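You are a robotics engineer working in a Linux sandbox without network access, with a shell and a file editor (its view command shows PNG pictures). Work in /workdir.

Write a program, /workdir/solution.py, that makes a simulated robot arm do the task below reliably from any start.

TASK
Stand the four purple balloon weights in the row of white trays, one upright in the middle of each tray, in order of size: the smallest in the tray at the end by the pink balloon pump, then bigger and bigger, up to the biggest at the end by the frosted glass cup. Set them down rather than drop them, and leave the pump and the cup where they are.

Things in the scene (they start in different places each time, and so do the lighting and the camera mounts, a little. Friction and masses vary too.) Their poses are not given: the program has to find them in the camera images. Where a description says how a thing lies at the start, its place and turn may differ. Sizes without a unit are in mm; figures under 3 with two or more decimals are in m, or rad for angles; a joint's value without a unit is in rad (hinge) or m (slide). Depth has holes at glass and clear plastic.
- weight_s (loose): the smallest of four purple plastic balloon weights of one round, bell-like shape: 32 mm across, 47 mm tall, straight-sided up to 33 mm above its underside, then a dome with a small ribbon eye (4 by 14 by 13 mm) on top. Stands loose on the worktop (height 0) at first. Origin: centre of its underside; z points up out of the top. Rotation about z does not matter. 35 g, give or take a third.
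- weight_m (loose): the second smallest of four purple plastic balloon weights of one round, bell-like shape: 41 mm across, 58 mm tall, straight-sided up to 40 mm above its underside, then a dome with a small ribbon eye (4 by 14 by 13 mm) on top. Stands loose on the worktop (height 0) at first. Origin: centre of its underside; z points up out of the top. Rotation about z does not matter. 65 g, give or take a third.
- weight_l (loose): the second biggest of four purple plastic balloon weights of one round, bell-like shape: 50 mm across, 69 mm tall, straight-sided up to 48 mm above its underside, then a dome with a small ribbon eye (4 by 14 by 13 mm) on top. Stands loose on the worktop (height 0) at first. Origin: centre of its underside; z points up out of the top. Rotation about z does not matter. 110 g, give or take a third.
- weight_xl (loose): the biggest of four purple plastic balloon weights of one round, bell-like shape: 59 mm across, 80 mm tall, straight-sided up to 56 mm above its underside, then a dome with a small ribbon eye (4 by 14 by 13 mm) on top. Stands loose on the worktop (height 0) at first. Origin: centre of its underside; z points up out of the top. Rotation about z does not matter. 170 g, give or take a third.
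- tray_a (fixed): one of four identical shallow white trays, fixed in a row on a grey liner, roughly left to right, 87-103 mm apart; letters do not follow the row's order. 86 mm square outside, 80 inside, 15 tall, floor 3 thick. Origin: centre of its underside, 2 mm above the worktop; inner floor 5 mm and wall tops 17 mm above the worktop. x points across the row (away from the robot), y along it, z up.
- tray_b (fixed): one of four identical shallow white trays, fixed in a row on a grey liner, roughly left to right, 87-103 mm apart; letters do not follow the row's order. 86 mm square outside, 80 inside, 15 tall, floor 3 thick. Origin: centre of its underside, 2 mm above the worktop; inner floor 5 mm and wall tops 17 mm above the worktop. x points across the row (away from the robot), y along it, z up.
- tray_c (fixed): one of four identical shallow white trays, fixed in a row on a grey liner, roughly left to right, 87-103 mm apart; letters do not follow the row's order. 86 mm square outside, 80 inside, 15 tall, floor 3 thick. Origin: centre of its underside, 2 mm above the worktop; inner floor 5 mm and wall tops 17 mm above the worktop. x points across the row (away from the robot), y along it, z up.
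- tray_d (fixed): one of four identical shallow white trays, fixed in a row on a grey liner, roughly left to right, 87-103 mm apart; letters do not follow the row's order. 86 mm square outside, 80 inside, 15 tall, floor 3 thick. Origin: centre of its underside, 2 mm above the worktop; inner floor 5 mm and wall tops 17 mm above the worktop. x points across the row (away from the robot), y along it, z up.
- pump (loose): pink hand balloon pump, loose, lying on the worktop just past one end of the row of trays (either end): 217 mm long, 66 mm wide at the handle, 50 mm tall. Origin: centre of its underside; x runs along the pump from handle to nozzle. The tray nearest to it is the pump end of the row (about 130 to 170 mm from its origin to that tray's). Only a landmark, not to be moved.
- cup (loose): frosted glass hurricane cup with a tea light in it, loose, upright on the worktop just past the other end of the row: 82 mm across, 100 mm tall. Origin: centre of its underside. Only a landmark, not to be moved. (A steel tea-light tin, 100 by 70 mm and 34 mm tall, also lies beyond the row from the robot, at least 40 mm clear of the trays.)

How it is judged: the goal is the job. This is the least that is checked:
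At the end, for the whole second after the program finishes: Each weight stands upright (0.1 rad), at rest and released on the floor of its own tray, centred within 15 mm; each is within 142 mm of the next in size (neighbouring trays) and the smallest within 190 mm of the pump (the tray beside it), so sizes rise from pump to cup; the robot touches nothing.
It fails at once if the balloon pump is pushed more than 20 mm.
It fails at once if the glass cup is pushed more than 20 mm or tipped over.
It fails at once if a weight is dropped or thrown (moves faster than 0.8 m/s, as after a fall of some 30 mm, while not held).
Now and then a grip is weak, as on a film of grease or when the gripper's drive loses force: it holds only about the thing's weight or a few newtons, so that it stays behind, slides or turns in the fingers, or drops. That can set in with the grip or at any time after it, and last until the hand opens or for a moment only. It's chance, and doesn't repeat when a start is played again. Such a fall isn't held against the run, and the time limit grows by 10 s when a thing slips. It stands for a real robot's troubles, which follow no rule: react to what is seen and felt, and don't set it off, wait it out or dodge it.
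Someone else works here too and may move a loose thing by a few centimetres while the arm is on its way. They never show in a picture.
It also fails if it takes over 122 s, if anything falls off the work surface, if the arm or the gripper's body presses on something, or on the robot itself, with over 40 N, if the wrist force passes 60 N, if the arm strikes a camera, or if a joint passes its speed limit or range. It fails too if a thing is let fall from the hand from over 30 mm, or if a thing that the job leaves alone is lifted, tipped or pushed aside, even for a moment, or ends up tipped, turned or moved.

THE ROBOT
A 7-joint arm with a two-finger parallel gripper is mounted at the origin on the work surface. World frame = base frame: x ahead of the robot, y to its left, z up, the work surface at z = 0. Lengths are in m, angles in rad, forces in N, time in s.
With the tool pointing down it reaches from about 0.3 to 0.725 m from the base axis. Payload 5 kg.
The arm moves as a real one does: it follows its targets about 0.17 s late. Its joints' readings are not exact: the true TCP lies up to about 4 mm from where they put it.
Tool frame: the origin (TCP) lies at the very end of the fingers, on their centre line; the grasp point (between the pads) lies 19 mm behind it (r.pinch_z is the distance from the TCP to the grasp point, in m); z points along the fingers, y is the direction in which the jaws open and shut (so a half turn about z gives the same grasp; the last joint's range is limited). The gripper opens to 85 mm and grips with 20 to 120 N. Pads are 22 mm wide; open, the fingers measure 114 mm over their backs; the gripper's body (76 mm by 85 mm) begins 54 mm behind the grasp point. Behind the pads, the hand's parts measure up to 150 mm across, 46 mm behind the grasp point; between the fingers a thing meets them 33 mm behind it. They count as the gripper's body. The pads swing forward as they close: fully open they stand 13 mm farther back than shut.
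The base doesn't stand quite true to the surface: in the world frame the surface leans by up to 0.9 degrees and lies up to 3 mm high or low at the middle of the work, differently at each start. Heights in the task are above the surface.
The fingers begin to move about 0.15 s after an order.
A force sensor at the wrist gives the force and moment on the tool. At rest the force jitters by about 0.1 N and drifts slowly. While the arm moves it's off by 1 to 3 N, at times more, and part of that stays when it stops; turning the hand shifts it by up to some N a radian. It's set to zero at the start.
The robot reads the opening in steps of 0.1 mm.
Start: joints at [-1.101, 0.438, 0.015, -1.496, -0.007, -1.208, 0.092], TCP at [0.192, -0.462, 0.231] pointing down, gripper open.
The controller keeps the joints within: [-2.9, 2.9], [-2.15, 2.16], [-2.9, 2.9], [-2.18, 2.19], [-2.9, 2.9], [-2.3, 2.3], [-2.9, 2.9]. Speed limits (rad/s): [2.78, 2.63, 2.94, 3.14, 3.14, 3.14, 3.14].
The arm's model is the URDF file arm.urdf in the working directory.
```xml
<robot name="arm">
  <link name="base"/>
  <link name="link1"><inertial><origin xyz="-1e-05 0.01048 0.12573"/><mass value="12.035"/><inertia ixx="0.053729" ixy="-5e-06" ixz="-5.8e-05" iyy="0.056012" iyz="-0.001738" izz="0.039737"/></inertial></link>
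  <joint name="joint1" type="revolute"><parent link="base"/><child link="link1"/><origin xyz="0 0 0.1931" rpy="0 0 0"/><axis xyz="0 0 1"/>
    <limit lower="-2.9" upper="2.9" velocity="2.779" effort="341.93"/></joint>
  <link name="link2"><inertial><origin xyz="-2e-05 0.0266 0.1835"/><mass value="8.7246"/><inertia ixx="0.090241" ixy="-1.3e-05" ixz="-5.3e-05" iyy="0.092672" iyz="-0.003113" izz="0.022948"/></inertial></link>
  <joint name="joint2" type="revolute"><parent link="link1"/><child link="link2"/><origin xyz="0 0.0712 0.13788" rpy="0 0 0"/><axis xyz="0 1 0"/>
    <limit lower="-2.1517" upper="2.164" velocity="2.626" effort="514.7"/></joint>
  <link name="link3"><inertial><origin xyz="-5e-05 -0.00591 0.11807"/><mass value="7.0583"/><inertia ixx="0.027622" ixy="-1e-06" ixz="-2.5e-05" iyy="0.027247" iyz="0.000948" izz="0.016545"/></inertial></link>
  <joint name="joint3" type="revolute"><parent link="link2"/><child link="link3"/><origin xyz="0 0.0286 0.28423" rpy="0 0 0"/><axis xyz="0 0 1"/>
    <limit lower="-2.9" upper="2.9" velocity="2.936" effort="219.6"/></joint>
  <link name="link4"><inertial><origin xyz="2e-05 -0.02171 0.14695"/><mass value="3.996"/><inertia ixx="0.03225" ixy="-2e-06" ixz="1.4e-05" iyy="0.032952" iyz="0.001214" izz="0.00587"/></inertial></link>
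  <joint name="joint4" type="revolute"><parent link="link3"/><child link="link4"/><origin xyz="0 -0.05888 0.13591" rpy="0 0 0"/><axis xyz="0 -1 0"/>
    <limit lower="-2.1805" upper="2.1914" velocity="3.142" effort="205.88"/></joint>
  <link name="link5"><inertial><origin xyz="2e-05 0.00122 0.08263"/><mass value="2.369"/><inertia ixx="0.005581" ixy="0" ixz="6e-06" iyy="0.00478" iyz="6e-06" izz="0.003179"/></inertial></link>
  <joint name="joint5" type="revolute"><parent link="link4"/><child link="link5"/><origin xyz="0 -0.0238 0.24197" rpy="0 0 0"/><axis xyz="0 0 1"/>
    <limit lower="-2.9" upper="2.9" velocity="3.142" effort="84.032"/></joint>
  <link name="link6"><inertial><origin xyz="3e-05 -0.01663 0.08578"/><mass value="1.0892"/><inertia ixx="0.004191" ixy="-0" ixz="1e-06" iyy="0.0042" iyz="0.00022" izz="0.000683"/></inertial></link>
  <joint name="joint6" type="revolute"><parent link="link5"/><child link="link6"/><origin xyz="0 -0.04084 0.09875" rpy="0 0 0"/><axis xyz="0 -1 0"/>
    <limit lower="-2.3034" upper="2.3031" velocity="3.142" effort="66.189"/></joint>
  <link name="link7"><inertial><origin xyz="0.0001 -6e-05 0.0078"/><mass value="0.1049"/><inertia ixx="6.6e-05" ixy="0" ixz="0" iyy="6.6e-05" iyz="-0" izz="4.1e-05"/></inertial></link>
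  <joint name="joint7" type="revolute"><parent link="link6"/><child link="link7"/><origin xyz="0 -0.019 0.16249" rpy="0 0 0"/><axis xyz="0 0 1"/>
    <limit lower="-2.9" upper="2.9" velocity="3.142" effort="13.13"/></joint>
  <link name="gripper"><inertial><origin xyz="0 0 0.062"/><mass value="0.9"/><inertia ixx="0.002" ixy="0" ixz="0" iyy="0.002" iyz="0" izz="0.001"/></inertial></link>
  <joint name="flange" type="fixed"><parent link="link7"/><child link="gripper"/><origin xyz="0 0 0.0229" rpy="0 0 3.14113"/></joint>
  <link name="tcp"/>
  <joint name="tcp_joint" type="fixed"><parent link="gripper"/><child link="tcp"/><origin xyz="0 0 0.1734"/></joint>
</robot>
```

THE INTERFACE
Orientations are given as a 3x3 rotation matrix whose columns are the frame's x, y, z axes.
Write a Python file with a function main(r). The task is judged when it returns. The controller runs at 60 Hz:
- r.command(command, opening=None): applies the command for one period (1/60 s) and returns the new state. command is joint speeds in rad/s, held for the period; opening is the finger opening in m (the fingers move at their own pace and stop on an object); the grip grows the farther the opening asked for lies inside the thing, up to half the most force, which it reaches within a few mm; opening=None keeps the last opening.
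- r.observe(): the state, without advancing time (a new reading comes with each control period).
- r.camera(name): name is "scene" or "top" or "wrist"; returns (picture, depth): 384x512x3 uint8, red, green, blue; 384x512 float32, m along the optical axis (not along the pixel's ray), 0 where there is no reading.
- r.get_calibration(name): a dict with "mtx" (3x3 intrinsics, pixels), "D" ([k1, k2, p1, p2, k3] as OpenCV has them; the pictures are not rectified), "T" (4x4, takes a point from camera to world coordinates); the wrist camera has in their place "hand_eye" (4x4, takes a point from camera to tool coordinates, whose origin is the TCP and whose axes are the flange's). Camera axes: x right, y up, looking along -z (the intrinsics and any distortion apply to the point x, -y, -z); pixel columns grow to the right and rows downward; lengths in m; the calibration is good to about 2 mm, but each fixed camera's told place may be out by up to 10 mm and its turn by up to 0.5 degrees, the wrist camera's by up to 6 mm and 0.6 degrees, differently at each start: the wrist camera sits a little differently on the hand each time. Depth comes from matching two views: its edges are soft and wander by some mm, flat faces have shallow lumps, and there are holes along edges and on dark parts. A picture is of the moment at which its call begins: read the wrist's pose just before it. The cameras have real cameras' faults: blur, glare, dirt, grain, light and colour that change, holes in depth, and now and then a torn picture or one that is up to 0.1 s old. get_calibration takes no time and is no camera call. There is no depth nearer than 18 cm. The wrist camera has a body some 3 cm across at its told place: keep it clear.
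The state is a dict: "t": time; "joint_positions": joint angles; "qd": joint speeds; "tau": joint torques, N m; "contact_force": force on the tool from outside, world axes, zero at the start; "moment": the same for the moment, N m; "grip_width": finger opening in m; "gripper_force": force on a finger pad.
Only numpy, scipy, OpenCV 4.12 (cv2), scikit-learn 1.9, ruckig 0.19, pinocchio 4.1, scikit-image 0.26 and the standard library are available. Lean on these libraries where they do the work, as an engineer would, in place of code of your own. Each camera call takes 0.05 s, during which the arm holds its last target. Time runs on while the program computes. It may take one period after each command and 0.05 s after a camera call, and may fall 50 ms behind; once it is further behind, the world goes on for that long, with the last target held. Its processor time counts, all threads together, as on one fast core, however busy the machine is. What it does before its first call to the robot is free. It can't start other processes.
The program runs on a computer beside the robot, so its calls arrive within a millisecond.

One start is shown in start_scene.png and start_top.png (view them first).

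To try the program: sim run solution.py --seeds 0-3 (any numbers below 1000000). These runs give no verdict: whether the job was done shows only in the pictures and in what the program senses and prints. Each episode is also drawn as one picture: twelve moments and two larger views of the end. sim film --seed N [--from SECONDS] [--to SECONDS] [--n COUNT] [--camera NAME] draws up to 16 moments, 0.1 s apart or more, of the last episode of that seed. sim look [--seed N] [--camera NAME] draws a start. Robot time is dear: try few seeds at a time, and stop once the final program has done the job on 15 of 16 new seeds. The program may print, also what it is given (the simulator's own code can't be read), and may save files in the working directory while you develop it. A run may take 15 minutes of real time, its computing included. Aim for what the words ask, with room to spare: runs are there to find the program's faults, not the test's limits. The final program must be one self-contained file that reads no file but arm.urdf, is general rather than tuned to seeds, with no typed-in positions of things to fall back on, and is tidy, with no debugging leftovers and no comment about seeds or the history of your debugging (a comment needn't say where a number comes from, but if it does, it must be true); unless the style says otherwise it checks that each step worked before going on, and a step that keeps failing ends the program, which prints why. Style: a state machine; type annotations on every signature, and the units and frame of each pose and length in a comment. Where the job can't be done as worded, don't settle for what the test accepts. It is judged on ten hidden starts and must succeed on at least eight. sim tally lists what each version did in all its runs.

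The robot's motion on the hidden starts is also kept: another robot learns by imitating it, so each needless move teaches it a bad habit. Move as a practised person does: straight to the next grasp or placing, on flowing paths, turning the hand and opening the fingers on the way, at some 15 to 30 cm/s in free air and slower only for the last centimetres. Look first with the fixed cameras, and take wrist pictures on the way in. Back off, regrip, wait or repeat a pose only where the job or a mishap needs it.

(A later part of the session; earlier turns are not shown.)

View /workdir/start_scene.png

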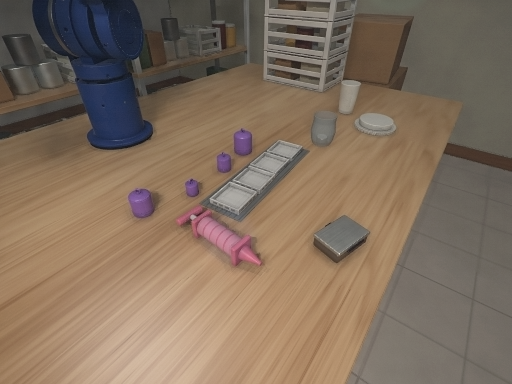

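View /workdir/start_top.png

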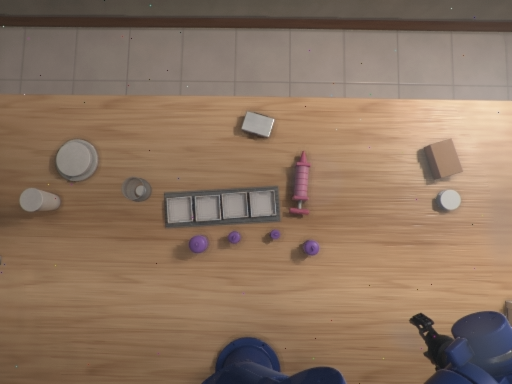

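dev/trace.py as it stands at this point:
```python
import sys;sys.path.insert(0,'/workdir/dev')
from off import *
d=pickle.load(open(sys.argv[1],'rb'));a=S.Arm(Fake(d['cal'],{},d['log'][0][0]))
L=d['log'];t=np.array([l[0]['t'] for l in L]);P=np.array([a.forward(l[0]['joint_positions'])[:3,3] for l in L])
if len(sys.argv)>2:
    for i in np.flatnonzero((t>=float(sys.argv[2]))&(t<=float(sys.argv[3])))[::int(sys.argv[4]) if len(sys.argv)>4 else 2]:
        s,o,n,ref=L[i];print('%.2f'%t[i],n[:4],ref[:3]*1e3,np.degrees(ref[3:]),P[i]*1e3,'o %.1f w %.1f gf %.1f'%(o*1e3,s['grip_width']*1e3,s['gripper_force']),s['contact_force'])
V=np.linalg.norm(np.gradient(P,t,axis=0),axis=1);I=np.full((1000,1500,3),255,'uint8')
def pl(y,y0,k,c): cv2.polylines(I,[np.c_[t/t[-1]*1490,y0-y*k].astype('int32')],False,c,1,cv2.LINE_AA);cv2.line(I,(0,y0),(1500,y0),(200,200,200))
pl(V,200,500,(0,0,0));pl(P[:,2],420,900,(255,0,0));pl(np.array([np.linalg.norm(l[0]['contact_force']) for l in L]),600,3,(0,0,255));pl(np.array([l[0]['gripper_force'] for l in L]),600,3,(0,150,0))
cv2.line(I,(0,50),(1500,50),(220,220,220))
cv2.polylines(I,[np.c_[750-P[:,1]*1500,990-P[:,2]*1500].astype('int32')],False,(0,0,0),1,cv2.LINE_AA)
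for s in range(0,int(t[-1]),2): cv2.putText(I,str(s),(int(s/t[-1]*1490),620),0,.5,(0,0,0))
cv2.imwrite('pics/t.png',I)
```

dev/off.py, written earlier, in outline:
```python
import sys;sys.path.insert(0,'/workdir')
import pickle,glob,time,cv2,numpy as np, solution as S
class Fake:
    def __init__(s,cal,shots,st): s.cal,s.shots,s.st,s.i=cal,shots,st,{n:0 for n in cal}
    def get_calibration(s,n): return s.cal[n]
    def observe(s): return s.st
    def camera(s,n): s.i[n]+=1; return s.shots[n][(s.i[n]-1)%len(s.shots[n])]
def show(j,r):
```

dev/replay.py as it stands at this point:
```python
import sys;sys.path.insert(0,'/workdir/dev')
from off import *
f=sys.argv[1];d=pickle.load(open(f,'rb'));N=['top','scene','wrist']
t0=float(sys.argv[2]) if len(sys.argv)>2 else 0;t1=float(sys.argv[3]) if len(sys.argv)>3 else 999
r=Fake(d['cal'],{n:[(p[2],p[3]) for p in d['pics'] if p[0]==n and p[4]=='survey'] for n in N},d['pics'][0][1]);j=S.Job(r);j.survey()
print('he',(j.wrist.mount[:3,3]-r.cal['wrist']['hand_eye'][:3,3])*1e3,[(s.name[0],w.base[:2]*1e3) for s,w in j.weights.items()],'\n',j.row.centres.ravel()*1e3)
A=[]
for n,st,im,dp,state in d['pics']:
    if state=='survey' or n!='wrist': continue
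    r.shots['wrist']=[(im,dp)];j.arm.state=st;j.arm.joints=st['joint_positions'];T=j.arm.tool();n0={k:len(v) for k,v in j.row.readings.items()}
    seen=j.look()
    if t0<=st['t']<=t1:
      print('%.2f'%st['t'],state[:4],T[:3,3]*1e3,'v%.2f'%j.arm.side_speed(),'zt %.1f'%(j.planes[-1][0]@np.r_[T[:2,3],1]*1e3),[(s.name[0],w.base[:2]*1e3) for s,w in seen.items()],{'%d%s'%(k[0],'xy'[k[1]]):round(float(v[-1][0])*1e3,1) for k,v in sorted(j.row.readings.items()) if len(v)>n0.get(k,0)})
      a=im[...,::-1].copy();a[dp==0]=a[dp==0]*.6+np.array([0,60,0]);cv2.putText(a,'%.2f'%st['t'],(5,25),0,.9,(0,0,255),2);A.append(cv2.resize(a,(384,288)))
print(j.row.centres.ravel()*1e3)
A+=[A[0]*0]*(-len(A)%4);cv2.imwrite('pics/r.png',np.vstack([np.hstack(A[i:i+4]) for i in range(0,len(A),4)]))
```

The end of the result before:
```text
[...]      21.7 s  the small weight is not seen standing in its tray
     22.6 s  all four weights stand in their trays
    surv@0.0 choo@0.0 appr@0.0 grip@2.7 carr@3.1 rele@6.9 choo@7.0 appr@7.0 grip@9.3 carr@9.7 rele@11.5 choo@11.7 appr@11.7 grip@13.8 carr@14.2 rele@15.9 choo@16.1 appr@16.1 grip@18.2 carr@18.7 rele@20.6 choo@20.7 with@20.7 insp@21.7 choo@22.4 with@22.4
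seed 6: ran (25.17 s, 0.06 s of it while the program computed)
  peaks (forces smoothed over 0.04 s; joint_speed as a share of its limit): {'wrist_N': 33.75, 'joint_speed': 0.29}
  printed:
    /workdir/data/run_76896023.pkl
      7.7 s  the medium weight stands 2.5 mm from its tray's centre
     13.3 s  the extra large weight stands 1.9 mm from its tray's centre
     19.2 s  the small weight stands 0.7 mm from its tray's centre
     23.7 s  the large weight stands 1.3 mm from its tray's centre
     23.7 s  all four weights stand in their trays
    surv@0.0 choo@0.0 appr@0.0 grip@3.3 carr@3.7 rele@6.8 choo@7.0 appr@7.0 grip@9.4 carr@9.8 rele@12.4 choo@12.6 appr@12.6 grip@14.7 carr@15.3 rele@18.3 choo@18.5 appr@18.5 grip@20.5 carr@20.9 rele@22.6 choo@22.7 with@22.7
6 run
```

```bash
cd /workdir; export OMP_NUM_THREADS=1 OPENBLAS_NUM_THREADS=1; python3 dev/replay.py data/run_75891175.pkl | sed 's/array//g' | cut -c1-260; python3 dev/trace.py data/run_75891175.pkl; ls -t pics | head
```

View /workdir/pics/r.png

View /workdir/pics/t.png

```text
he [-3.  -2.3 -3.4] [('s', ([439.1,  53.1])), ('m', ([515.4,  19.5])), ('l', ([443. , 201.4])), ('e', ([ 390.1, -287.4]))] 
 [613.4 -32.4 618.6  60.5 620.7 150.5 623.7 237.4]
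1.80 appr [ 379.4 -300.4  155.5] v0.00 zt -1.6 [] {}
2.12 appr [ 393.6 -290.4  115.3] v0.00 zt -1.5 [] {}
5.93 carr [621.9 234.3 120.5] v0.00 zt 3.8 [] {}
7.80 appr [612.8 229.4 127.3] v0.00 zt 3.7 [] {}
8.45 appr [463.7 202.1 142.3] v0.00 zt 3.6 [] {}
8.80 appr [448.5 200.1 109.4] v0.00 zt 3.6 [] {}
12.38 appr [615.7 133.  115.6] v0.00 zt 2.7 [] {}
12.97 appr [529.8  32.1 129.9] v0.00 zt 1.8 [] {}
13.30 appr [522.4  20.5  96.4] v0.00 zt 1.6 [] {}
16.78 appr [610.9  47.4 103.8] v0.00 zt 1.8 [] {}
17.43 appr [461.   52.2 119.5] v0.00 zt 2.0 [] {}
17.77 appr [448.6  53.8  87.3] v0.00 zt 2.1 [] {}
21.65 with [615.9 -37.2 112.9] v0.00 zt 0.9 [] {}
21.70 with [615.3 -37.5 112.9] v0.00 zt 0.9 [] {}
22.38 insp [616.3 -37.8 138.4] v0.00 zt 0.9 [] {}
[613.4 -32.4 618.6  60.5 620.7 150.5 623.7 237.4]
t.png
r.png
film_22_6.png
film_22_5.png
film_22_4.png
film_22_3.png
film_22_2.png
film_22_1.png
film_16_2.png
film_16_1.png
```

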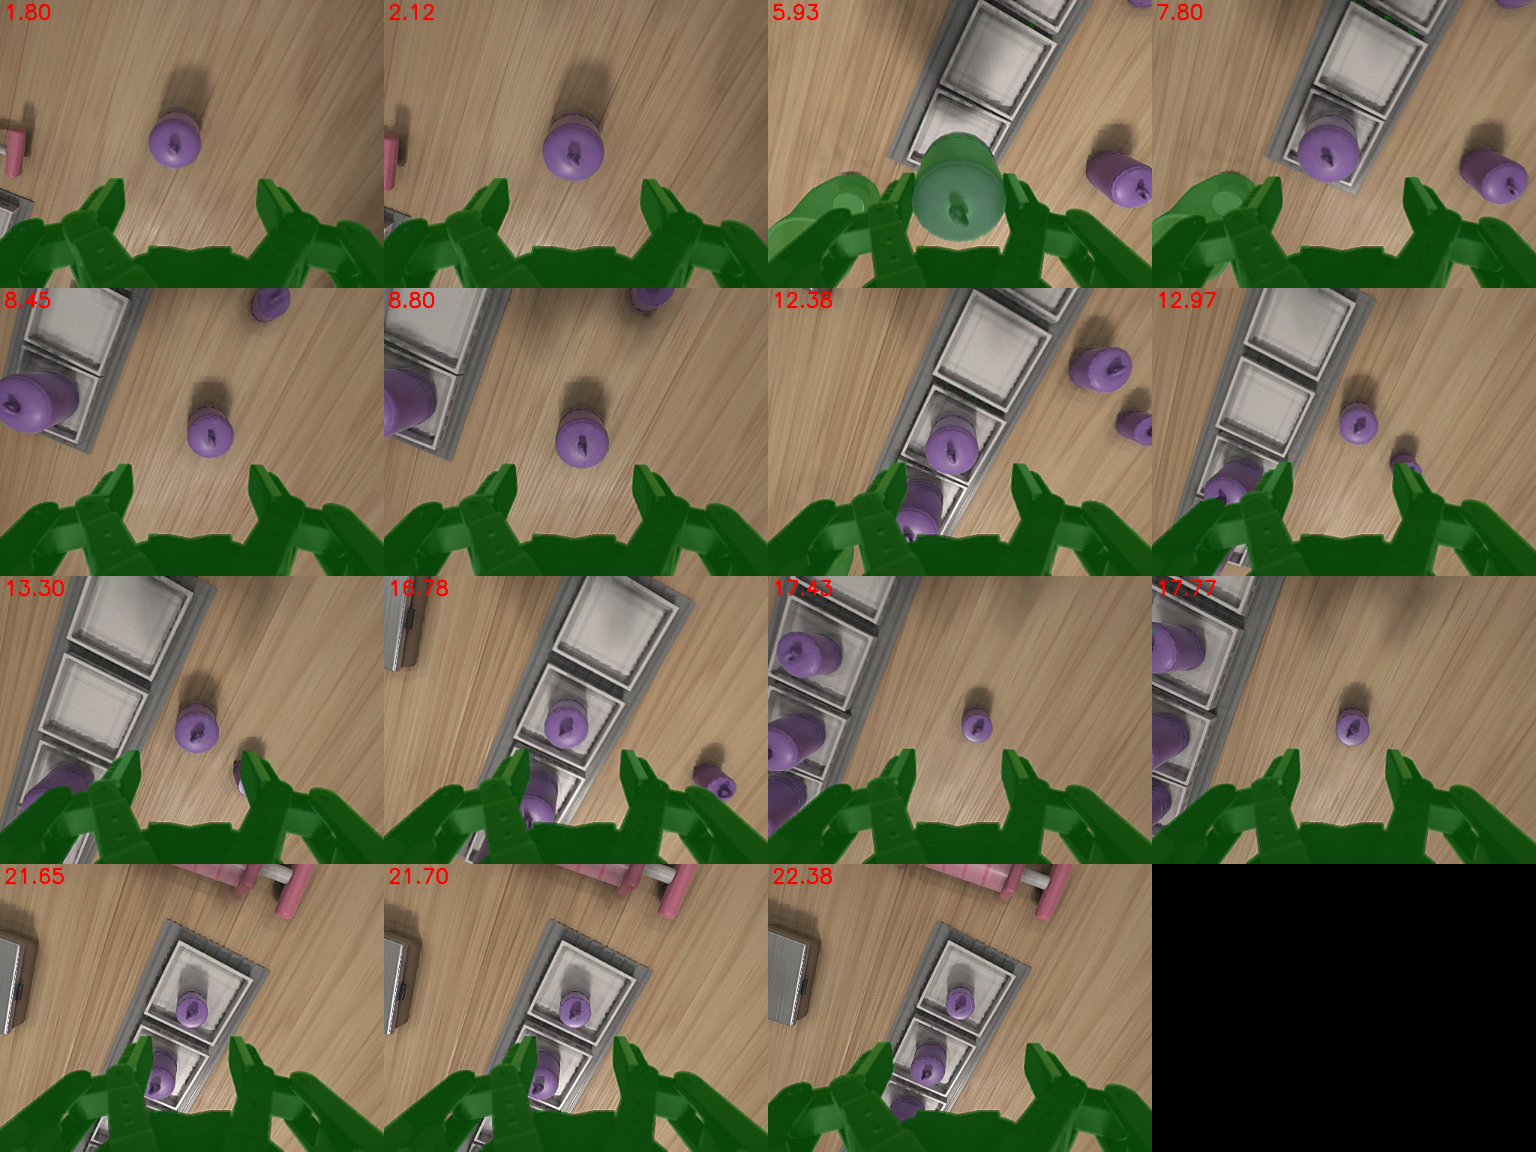

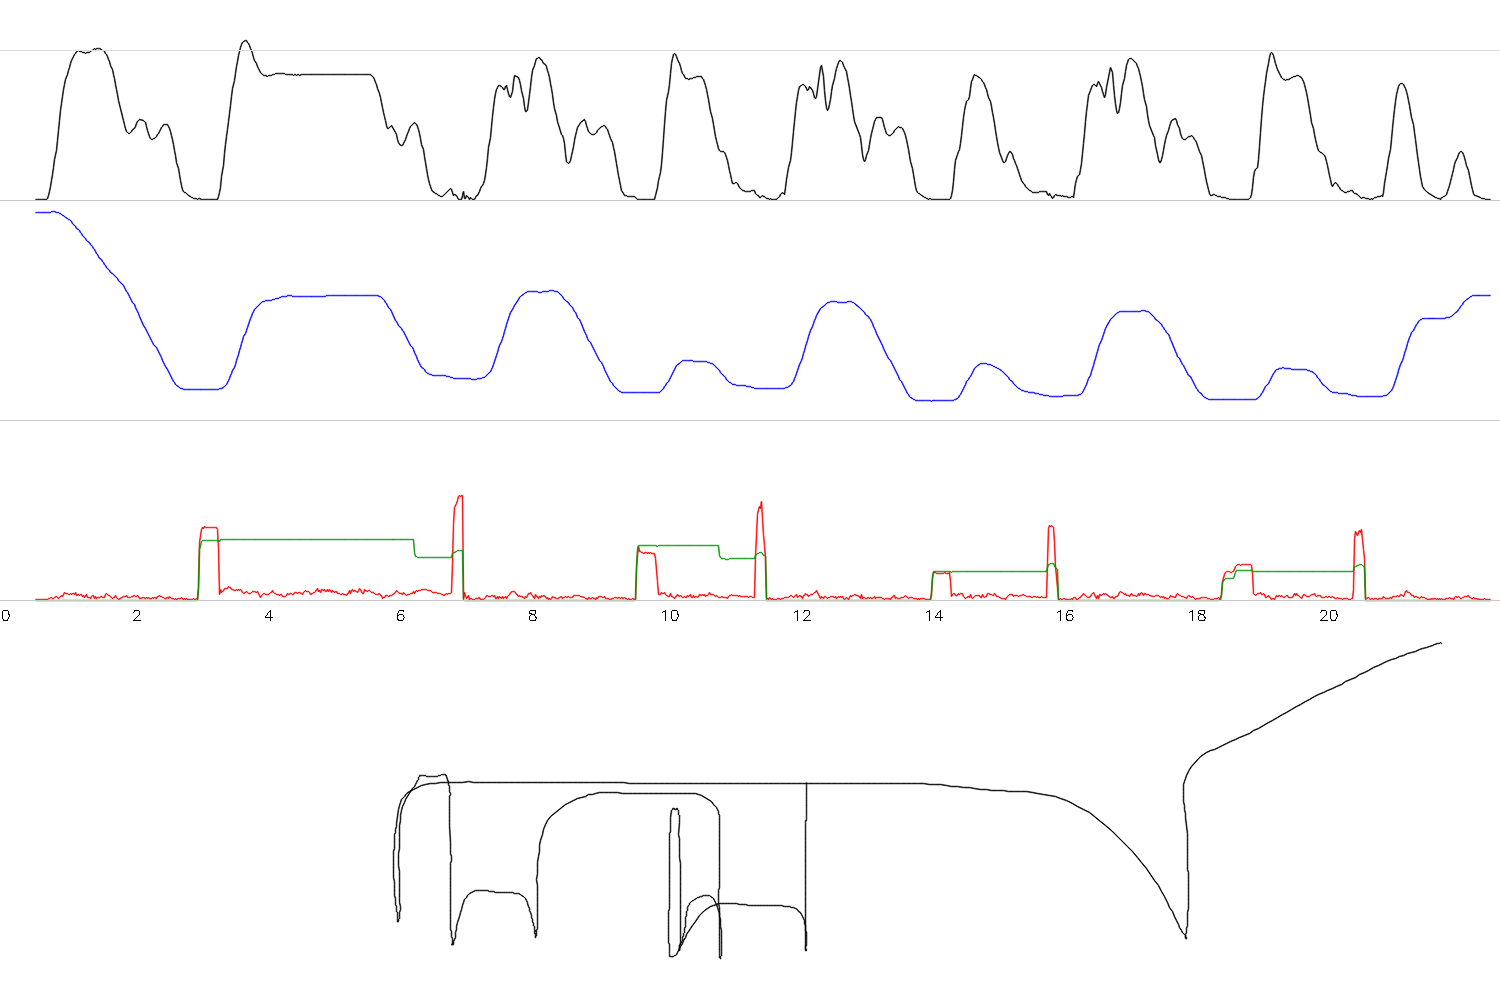

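```bash
cd /workdir; sed -i 's/j.arm.state=st;/j.arm.state=r.st=st;/' dev/replay.py; cat > dev/stats.py <<'E'
import sys;sys.path.insert(0,'/workdir/dev')
from off import *
N=['top','scene','wrist'];rec={s:[] for s in S.SIZES}
for f in sorted(glob.glob('data/run_*')):
    d=pickle.load(open(f,'rb'))
    r=Fake(d['cal'],{n:[(p[2],p[3]) for p in d['pics'] if p[0]==n and p[4]=='survey'] for n in N},d['pics'][0][1]);j=S.Job(r);j.survey()
    for n,st,im,dp,state in d['pics']:
        if state=='survey' or n!='wrist': continue
        r.shots['wrist']=[(im,dp)];r.st=st;j.arm.joints=st['joint_positions'];v=j.wrist_view()
        if v is None: continue
        for h in S.clusters(S.purple_points(v)):
            if np.linalg.norm(h[:,:2].mean(0)-j.arm.tool()[:2,3])>.045: continue
            fl=j.row.floor_height(h[:,:2].mean(0));cr=np.percentile(h[:,2],80)-fl
            s=min(S.SIZES,key=lambda s:abs(s.height-.013-cr));cap=h[h[:,2]>fl+s.straight-.006,:2]
            if len(cap)<10: continue
            w,m=S.fit_shape(lambda b:S.Weight(s,b,S.UP),np.r_[(cap.min(0)+cap.max(0))/2,fl],S.thinned(h,250),.002)
            rec[s].append([np.mean(m<.002),(w.base[2]-fl)*1e3,(np.linalg.norm(cap-w.base[:2],axis=1)<.8*s.radius).sum()/len(h),cv2.contourArea(cv2.convexHull(np.float32(h[:,:2])))/np.pi/(s.radius-.002)**2,len(h)])
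            if S.fit_standing(h,.002,j.row) is None: print(f,st['t'],s.name,np.round(rec[s][-1],2).tolist())
np.set_printoptions(precision=2)
for s,v in rec.items(): print(s.name,len(v),'\n',np.percentile(v,[0,10,50,100],axis=0))
E
export OMP_NUM_THREADS=1 OPENBLAS_NUM_THREADS=1; python3 dev/stats.py
```

```text
small 26 
 [[  0.96   0.19   0.49   0.88 245.  ]
 [  0.96   0.21   0.55   1.21 279.5 ]
 [  0.98   0.33   0.63   1.28 395.5 ]
 [  0.99   0.62   0.7    1.69 553.  ]]
medium 30 
 [[  0.97   0.47   0.5    1.01 413.  ]
 [  0.98   0.55   0.58   1.08 468.9 ]
 [  0.98   0.66   0.68   1.17 614.  ]
 [  1.     1.05   0.73   1.23 767.  ]]
large 26 
 [[   0.98    0.71    0.59    1.01  644.  ]
 [   0.98    0.75    0.61    1.06  677.  ]
 [   0.99    0.87    0.69    1.1   872.5 ]
 [   1.      1.35    0.73    1.18 1097.  ]]
extra large 28 
 [[   0.97    0.64    0.56    0.95  801.  ]
 [   0.98    0.65    0.63    1.    873.4 ]
 [   0.99    0.88    0.7     1.05 1188.  ]
 [   1.      1.3     0.75    1.12 1694.  ]]
```

```bash
cd /workdir; export OMP_NUM_THREADS=1 OPENBLAS_NUM_THREADS=1; python3 dev/replay.py data/run_75891175.pkl | sed 's/array//g' | cut -c1-260
```

```text
he [-3.  -2.3 -3.4] [('s', ([439.1,  53.1])), ('m', ([515.4,  19.5])), ('l', ([443. , 201.4])), ('e', ([ 390.1, -287.4]))] 
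 [613.4 -32.4 618.6  60.5 620.7 150.5 623.7 237.4]
1.80 appr [ 379.4 -300.4  155.5] v0.18 zt -1.4 [('e', ([ 396.4, -290.5]))] {}
2.12 appr [ 393.6 -290.4  115.3] v0.03 zt -1.5 [('e', ([ 396. , -290.3]))] {}
5.93 carr [621.9 234.3 120.5] v0.05 zt 5.9 [('l', ([443.5, 199.9]))] {'1x': 1.0, '1y': -9.8, '2x': -0.7, '2y': -5.4, '3x': 1.2, '3y': -2.9}
7.80 appr [612.8 229.4 127.3] v0.23 zt 5.7 [('l', ([443.7, 200.2])), ('e', ([625.8, 235.1]))] {'1x': 0.7, '1y': -10.0, '2x': -0.7, '2y': -5.7, '3x': 1.2, '3y': -3.3}
8.45 appr [463.7 202.1 142.3] v0.15 zt 4.9 [('s', ([439.4,  52.2])), ('l', ([443.1, 198.4])), ('e', ([625.8, 233.8]))] {'2x': -1.7, '2y': -6.7, '3x': 0.1, '3y': -5.2}
8.80 appr [448.5 200.1 109.4] v0.01 zt 4.8 [('s', ([439.2,  52.1])), ('l', ([442.9, 198.8]))] {'2x': -1.7, '2y': -7.9, '3x': 0.2, '3y': -5.6}
12.38 appr [615.7 133.  115.6] v0.14 zt 4.4 [('s', ([440.9,  53.3])), ('m', ([517.2,  20.5])), ('l', ([620.1, 142.8]))] {'0x': 2.2, '1x': 0.6, '1y': -11.1, '2x': 0.3, '2y': -6.8, '3x': 2.8, '3y': -4.3}
12.97 appr [529.8  32.1 129.9] v0.15 zt 2.8 [('m', ([517.7,  19.1])), ('l', ([620.6, 141.4]))] {'0x': 1.0, '1x': 1.1, '1y': -13.2, '2x': 0.3, '2y': -8.5}
13.30 appr [522.4  20.5  96.4] v0.00 zt 2.5 [('m', ([518.4,  19.2]))] {'0x': 1.3, '1x': 1.1, '1y': -13.5, '2x': 0.2, '2y': -8.6, '3x': 3.6}
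16.78 appr [610.9  47.4 103.8] v0.17 zt 3.2 [('s', ([441.6,  52.5])), ('m', ([620.7,  47.1]))] {'0x': 1.7, '1x': 1.7, '1y': -12.3, '2x': 1.9, '2y': -7.5, '3x': 3.1}
17.43 appr [461.   52.2 119.5] v0.14 zt 2.8 [('s', ([441.4,  51.2])), ('m', ([620.5,  45.4])), ('l', ([620.6, 140.9]))] {'0x': 1.1, '1x': -0.0, '1y': -13.5, '2x': -0.3, '2y': -8.7, '3y': -6.2}
17.77 appr [448.6  53.8  87.3] v0.01 zt -7.1 [('s', ([440.5,  51.1])), ('m', ([620.4,  45.9]))] {'0x': 1.3, '0y': -4.7, '1x': 0.6, '1y': -13.0, '2x': 0.3, '2y': -8.5, '3x': 2.4, '3y': -6.4}
21.65 with [615.9 -37.2 112.9] v0.02 zt -8.0 [] {'0x': 2.3, '0y': -18.4, '1x': 1.5, '1y': -26.7, '2y': -19.2, '3x': 3.4}
21.70 with [615.3 -37.5 112.9] v0.01 zt 2.2 [('s', ([615.6, -38.3])), ('m', ([621.7,  46.4]))] {'0x': 2.8, '0y': -4.2, '1x': 3.2, '1y': -12.2}
22.38 insp [616.3 -37.8 138.4] v0.01 zt 2.2 [('s', ([615.7, -37.9])), ('m', ([621.5,  46.4]))] {'0x': 2.7, '0y': -4.1, '1x': 2.5, '1y': -12.5, '2y': -8.4}
[614.9 -36.7 619.2  47.4 620.6 142.  625.8 231. ]
```

```bash
cd /workdir; cat > dev/v5.py <<'E'
import sys;sys.path.insert(0,'/workdir/dev')
from off import *
d=pickle.load(open('data/run_75891175.pkl','rb'));N=['top','scene','wrist']
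r=Fake(d['cal'],{n:[(p[2],p[3]) for p in d['pics'] if p[0]==n and p[4]=='survey'] for n in N},d['pics'][0][1]);j=S.Job(r);j.survey();A=[]
for n,st,im,dp,state in d['pics']:
    if n=='wrist' and (21<st['t']<22 or 17.6<st['t']<18):
        j.arm.state=st;v=j.wrist.view(im,dp,j.arm.tool(),j.row);print(v.plane*1e3,st['qd'])
        h=cv2.applyColorMap(np.clip((np.nan_to_num(v.points[...,2])+.01)/0.04*255,0,255).astype('uint8'),cv2.COLORMAP_TURBO);A.append(np.vstack([im[...,::-1],cv2.resize(h,(512,384))]))
cv2.imwrite('pics/r.png',np.hstack(A))
E
python3 dev/v5.py
```

View /workdir/pics/r.png

```text
[ 3.4 15.8 -9.4] [-0.   0.3  0.  -0.1 -0.   0.4 -0. ]
[ 3.6 14.6  0.5] [-0.  0.  0.  0.  0. -0.  0.]
[ 3.4 14.6  0.6] [-0.  0. -0.  0.  0. -0.  0.]
```

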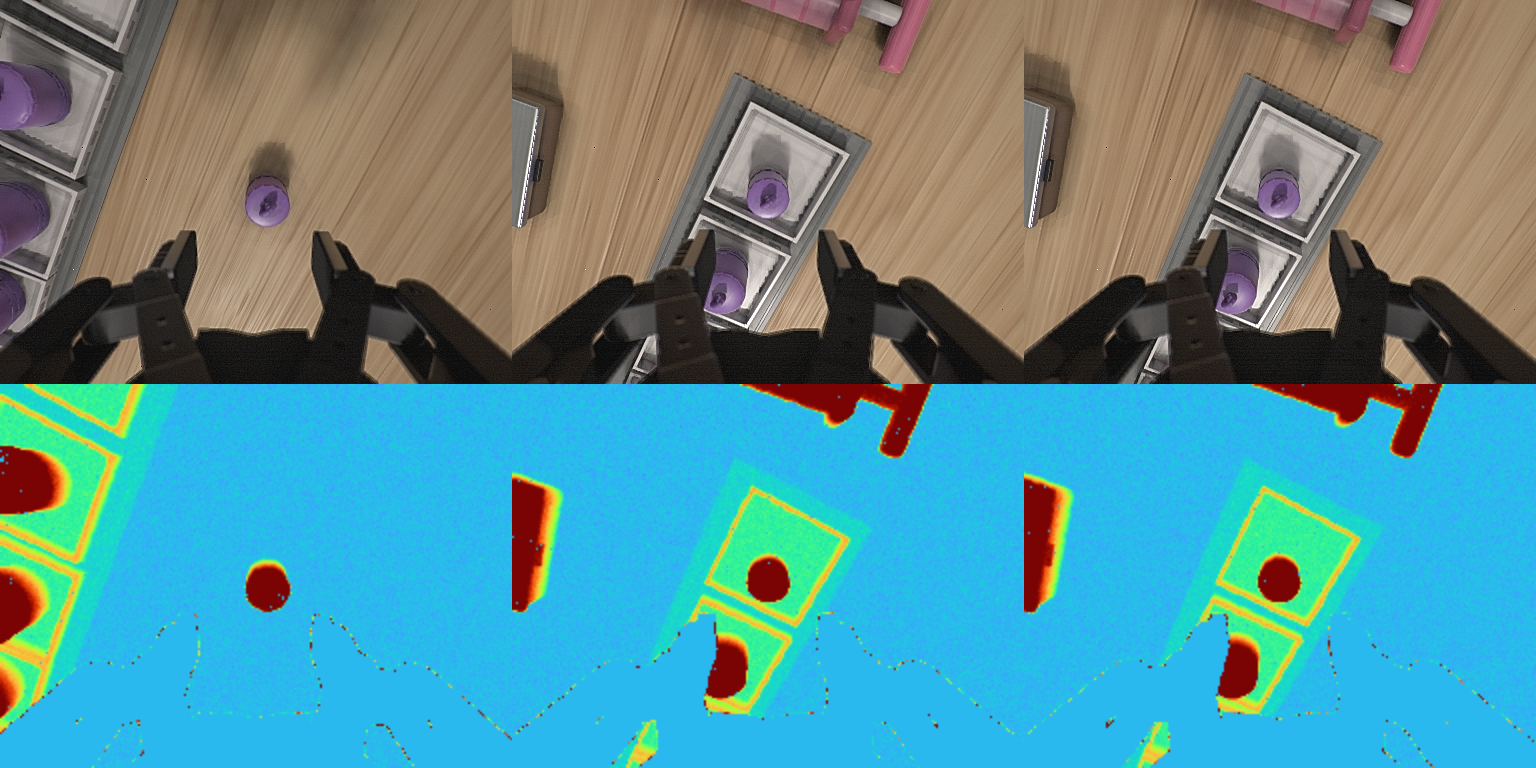

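```bash
cd /workdir; cat > dev/v6.py <<'E'
import sys;sys.path.insert(0,'/workdir/dev')
from off import *
N=['top','scene','wrist'];A=[]
for f in sys.argv[1:]:
    d=pickle.load(open(f,'rb'))
    r=Fake(d['cal'],{n:[(p[2],p[3]) for p in d['pics'] if p[0]==n and p[4]=='survey'] for n in N},d['pics'][0][1]);j=S.Job(r);j.survey()
    print(f,[(c.name,(T@j.row.axes.T)[:,1]*1e3) for c,T in j.trays_seen_by.items()])
    I=np.full((230,760,3),255,'uint8');c0=j.row.rough.mean(0)
    px=lambda L:np.c_[380+(L[:,1]-c0[1])*1700,115+(L[:,0]-c0[0])*1700].round().astype(int)
    for n,st,im,dp,state in d['pics']:
        if state=='survey' or n!='wrist': continue
        r.shots['wrist']=[(im,dp)];r.st=st;j.arm.joints=st['joint_positions'];j.look()
        if j.arm.side_speed()<.04:
            v=j.wrist.view(im,dp,j.arm.tool(),j.row);h=v.points[...,2];Q=px(v.points[(h>.012)&(h<.02)][:,:2]@j.row.axes.T)
            Q=Q[(Q>=0).all(1)&(Q<[760,230]).all(1)];I[Q[:,1],Q[:,0]]=120
    for p in px(j.row.rims()): cv2.circle(I,tuple(p.tolist()),2,(0,0,255),-1)
    for s,w in j.weights.items(): cv2.circle(I,tuple(px(w.base[None,:2]@j.row.axes.T)[0].tolist()),int(s.radius*1700),(200,0,200),1)
    print('   final',j.row.local[:,1]*1e3,(j.row.local-j.row.rough).T.ravel()*1e3);A.append(I)
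A+=[A[0]*0]*(len(A)%2);cv2.imwrite('pics/r.png',np.vstack([np.hstack(A[i:i+2]) for i in range(0,len(A),2)]))
E
python3 dev/v6.py data/run_* | sed 's/array//g'
```

View /workdir/pics/r.png

```text
data/run_5551055.pkl [('top', ([-60.8,  35.3, 125.2, 219.2])), ('scene', ([-57.3,  36.6, 130.7, 224.7]))]
   final [-61.9  32.1 126.4 219.6] [ 9.6  8.7  7.7  6.6 -0.9 -1.8  0.5 -0.4]
data/run_5553902.pkl [('top', ([  9.8, 103.8, 199.8, 297.8])), ('scene', ([  8.6, 104.6, 200.6, 296.6]))]
   final [  5.1  98.4 193.6 289.4] [-5.7 -5.  -6.7 -6.3 -4.2 -5.9 -6.7 -7.9]
data/run_5856966.pkl [('top', ([ -45., -143., -229., -327.])), ('scene', ([ -32.9, -131. , -221. , -315. ]))]
   final [ -40.6 -137.6 -229.1 -323.9] [2.9 3.  3.7 2.1 3.8 4.9 1.4 2.6]
data/run_6414197.pkl [('scene', ([  88.,   -8.,  -96., -194.]))]
   final [  88.    -9.9  -98.2 -195.4] [ 2.2  2.6  1.6  3.   0.  -1.9 -2.2 -1.4]
data/run_75891175.pkl [('top', ([ -2.9,  85.1, 171.1, 257.1])), ('scene', ([-24. ,  74.1, 168.1, 256. ]))]
   final [-13.1  71.1 165.6 254.7] [  1.7   1.1   0.2   2.4  -4.2 -13.   -8.5  -6.4]
data/run_76896023.pkl [('top', ([261.8, 161.7,  75.7, -28.3])), ('scene', ([269.7, 171.7,  83.8, -18.3]))]
   final [263.8 165.1  77.3 -23.9] [5.8 5.  5.1 4.4 2.5 2.8 2.1 3.9]
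data/run_9840379139.pkl [('top', ([-11.9,  78.1, 182.1, 276.1])), ('scene', ([-17.3,  72.7, 176.7, 270.7]))]
   final [-15.9  76.3 178.5 272.3] [-3.1 -3.2 -4.4 -4.6 -3.9 -1.8 -3.6 -3.7]
data/run_9840524088.pkl [('top', ([ 102. ,    1.9,  -84.1, -184.1])), ('scene', ([  87.9,  -10.1,  -98.1, -196.1]))]
   final [  85.9  -11.9 -100.7 -198. ] [ 10.3   9.7   8.8  10.6 -15.6 -14.3 -16.1 -14.5]
data/run_9840889048.pkl [('top', ([  8.1, 100.1, 198.1, 296.1])), ('scene', ([  8.1, 104.1, 198.1, 294.1]))]
   final [  4.3  98.7 192.1 288.2] [-7.1 -7.2 -7.6 -6.2 -3.6 -3.2 -5.7 -6.7]
```

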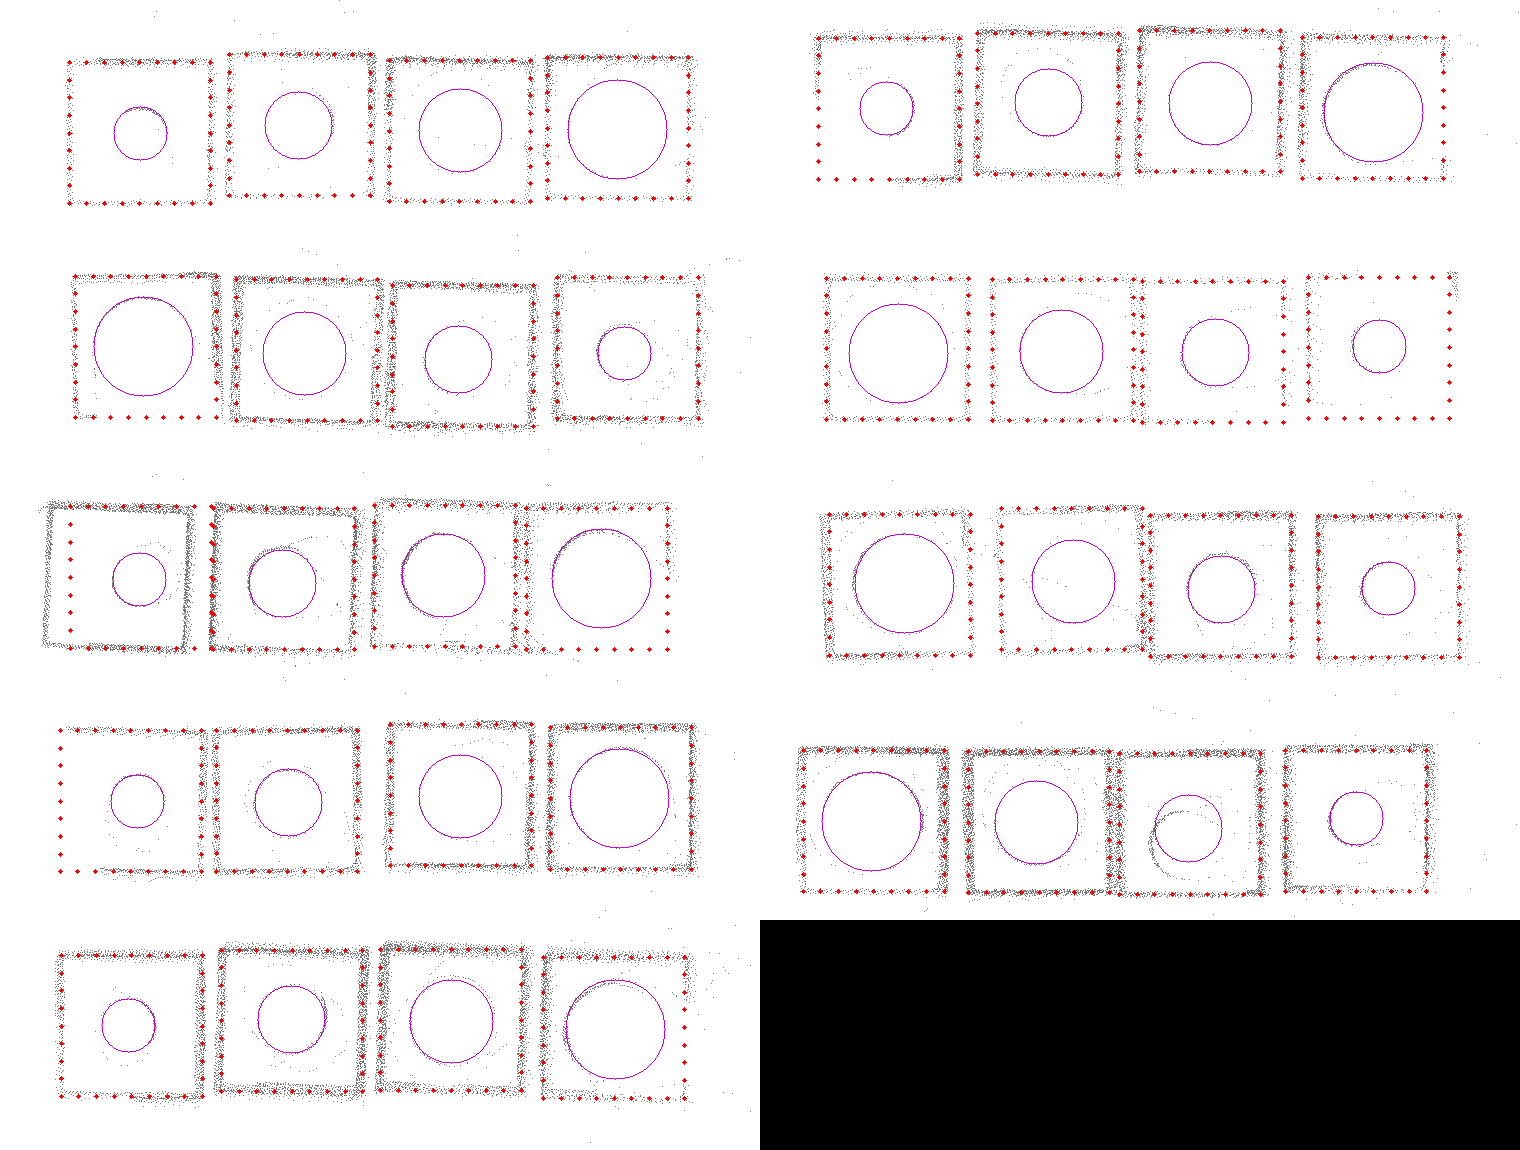

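```bash
cd /workdir; cat > dev/v7.py <<'E'
import sys;sys.path.insert(0,'/workdir/dev')
from off import *
N=['top','scene','wrist'];A=[]
for f in sys.argv[1:]:
    d=pickle.load(open(f,'rb'))
    r=Fake(d['cal'],{n:[(p[2],p[3]) for p in d['pics'] if p[0]==n and p[4]=='survey'] for n in N},d['pics'][0][1]);j=S.Job(r);B=[]
    for c in (j.top,j.scene):
        im,dp=c.steady_picture();v=c.view(im,dp,np.eye(4),None);sc,T=S.find_trays(v);print(c.name,sc*1e3,T.ravel()*1e3)
        h=cv2.applyColorMap(np.clip((np.nan_to_num(v.points[...,2])+.005)/0.025*255,0,255).astype('uint8'),cv2.COLORMAP_TURBO);h[dp==0]=0
        B.append(cv2.resize(h[100:280,130:380],None,fx=2,fy=2))
        if c is j.top: B.append(cv2.resize(im[100:280,130:380,::-1],None,fx=2,fy=2))
    A.append(np.hstack(B))
cv2.imwrite('pics/r.png',np.vstack(A))
E
python3 dev/v7.py data/run_75891175.pkl data/run_6414197.pkl data/run_9840524088.pkl
```

View /workdir/pics/r.png

```text
top 20.903252065181732 [612.9 -26.3 618.7  61.5 620.5 147.5 624.2 233.4]
scene 35.82550212740898 [608.8 -47.3 613.3  50.6 615.8 144.6 618.1 232.6]
top 20.50884999334812 [ 588. -266.  586. -180.  588.  -82.  588.    4.]
scene 36.977071315050125 [ 592. -194.  594.  -96.  594.   -8.  592.   88.]
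top 20.62603086233139 [ 586. -182.  588.  -82.  588.    4.  584.  104.]
scene 36.89251467585564 [ 592. -194.  594.  -96.  594.   -8.  592.   90.]
```

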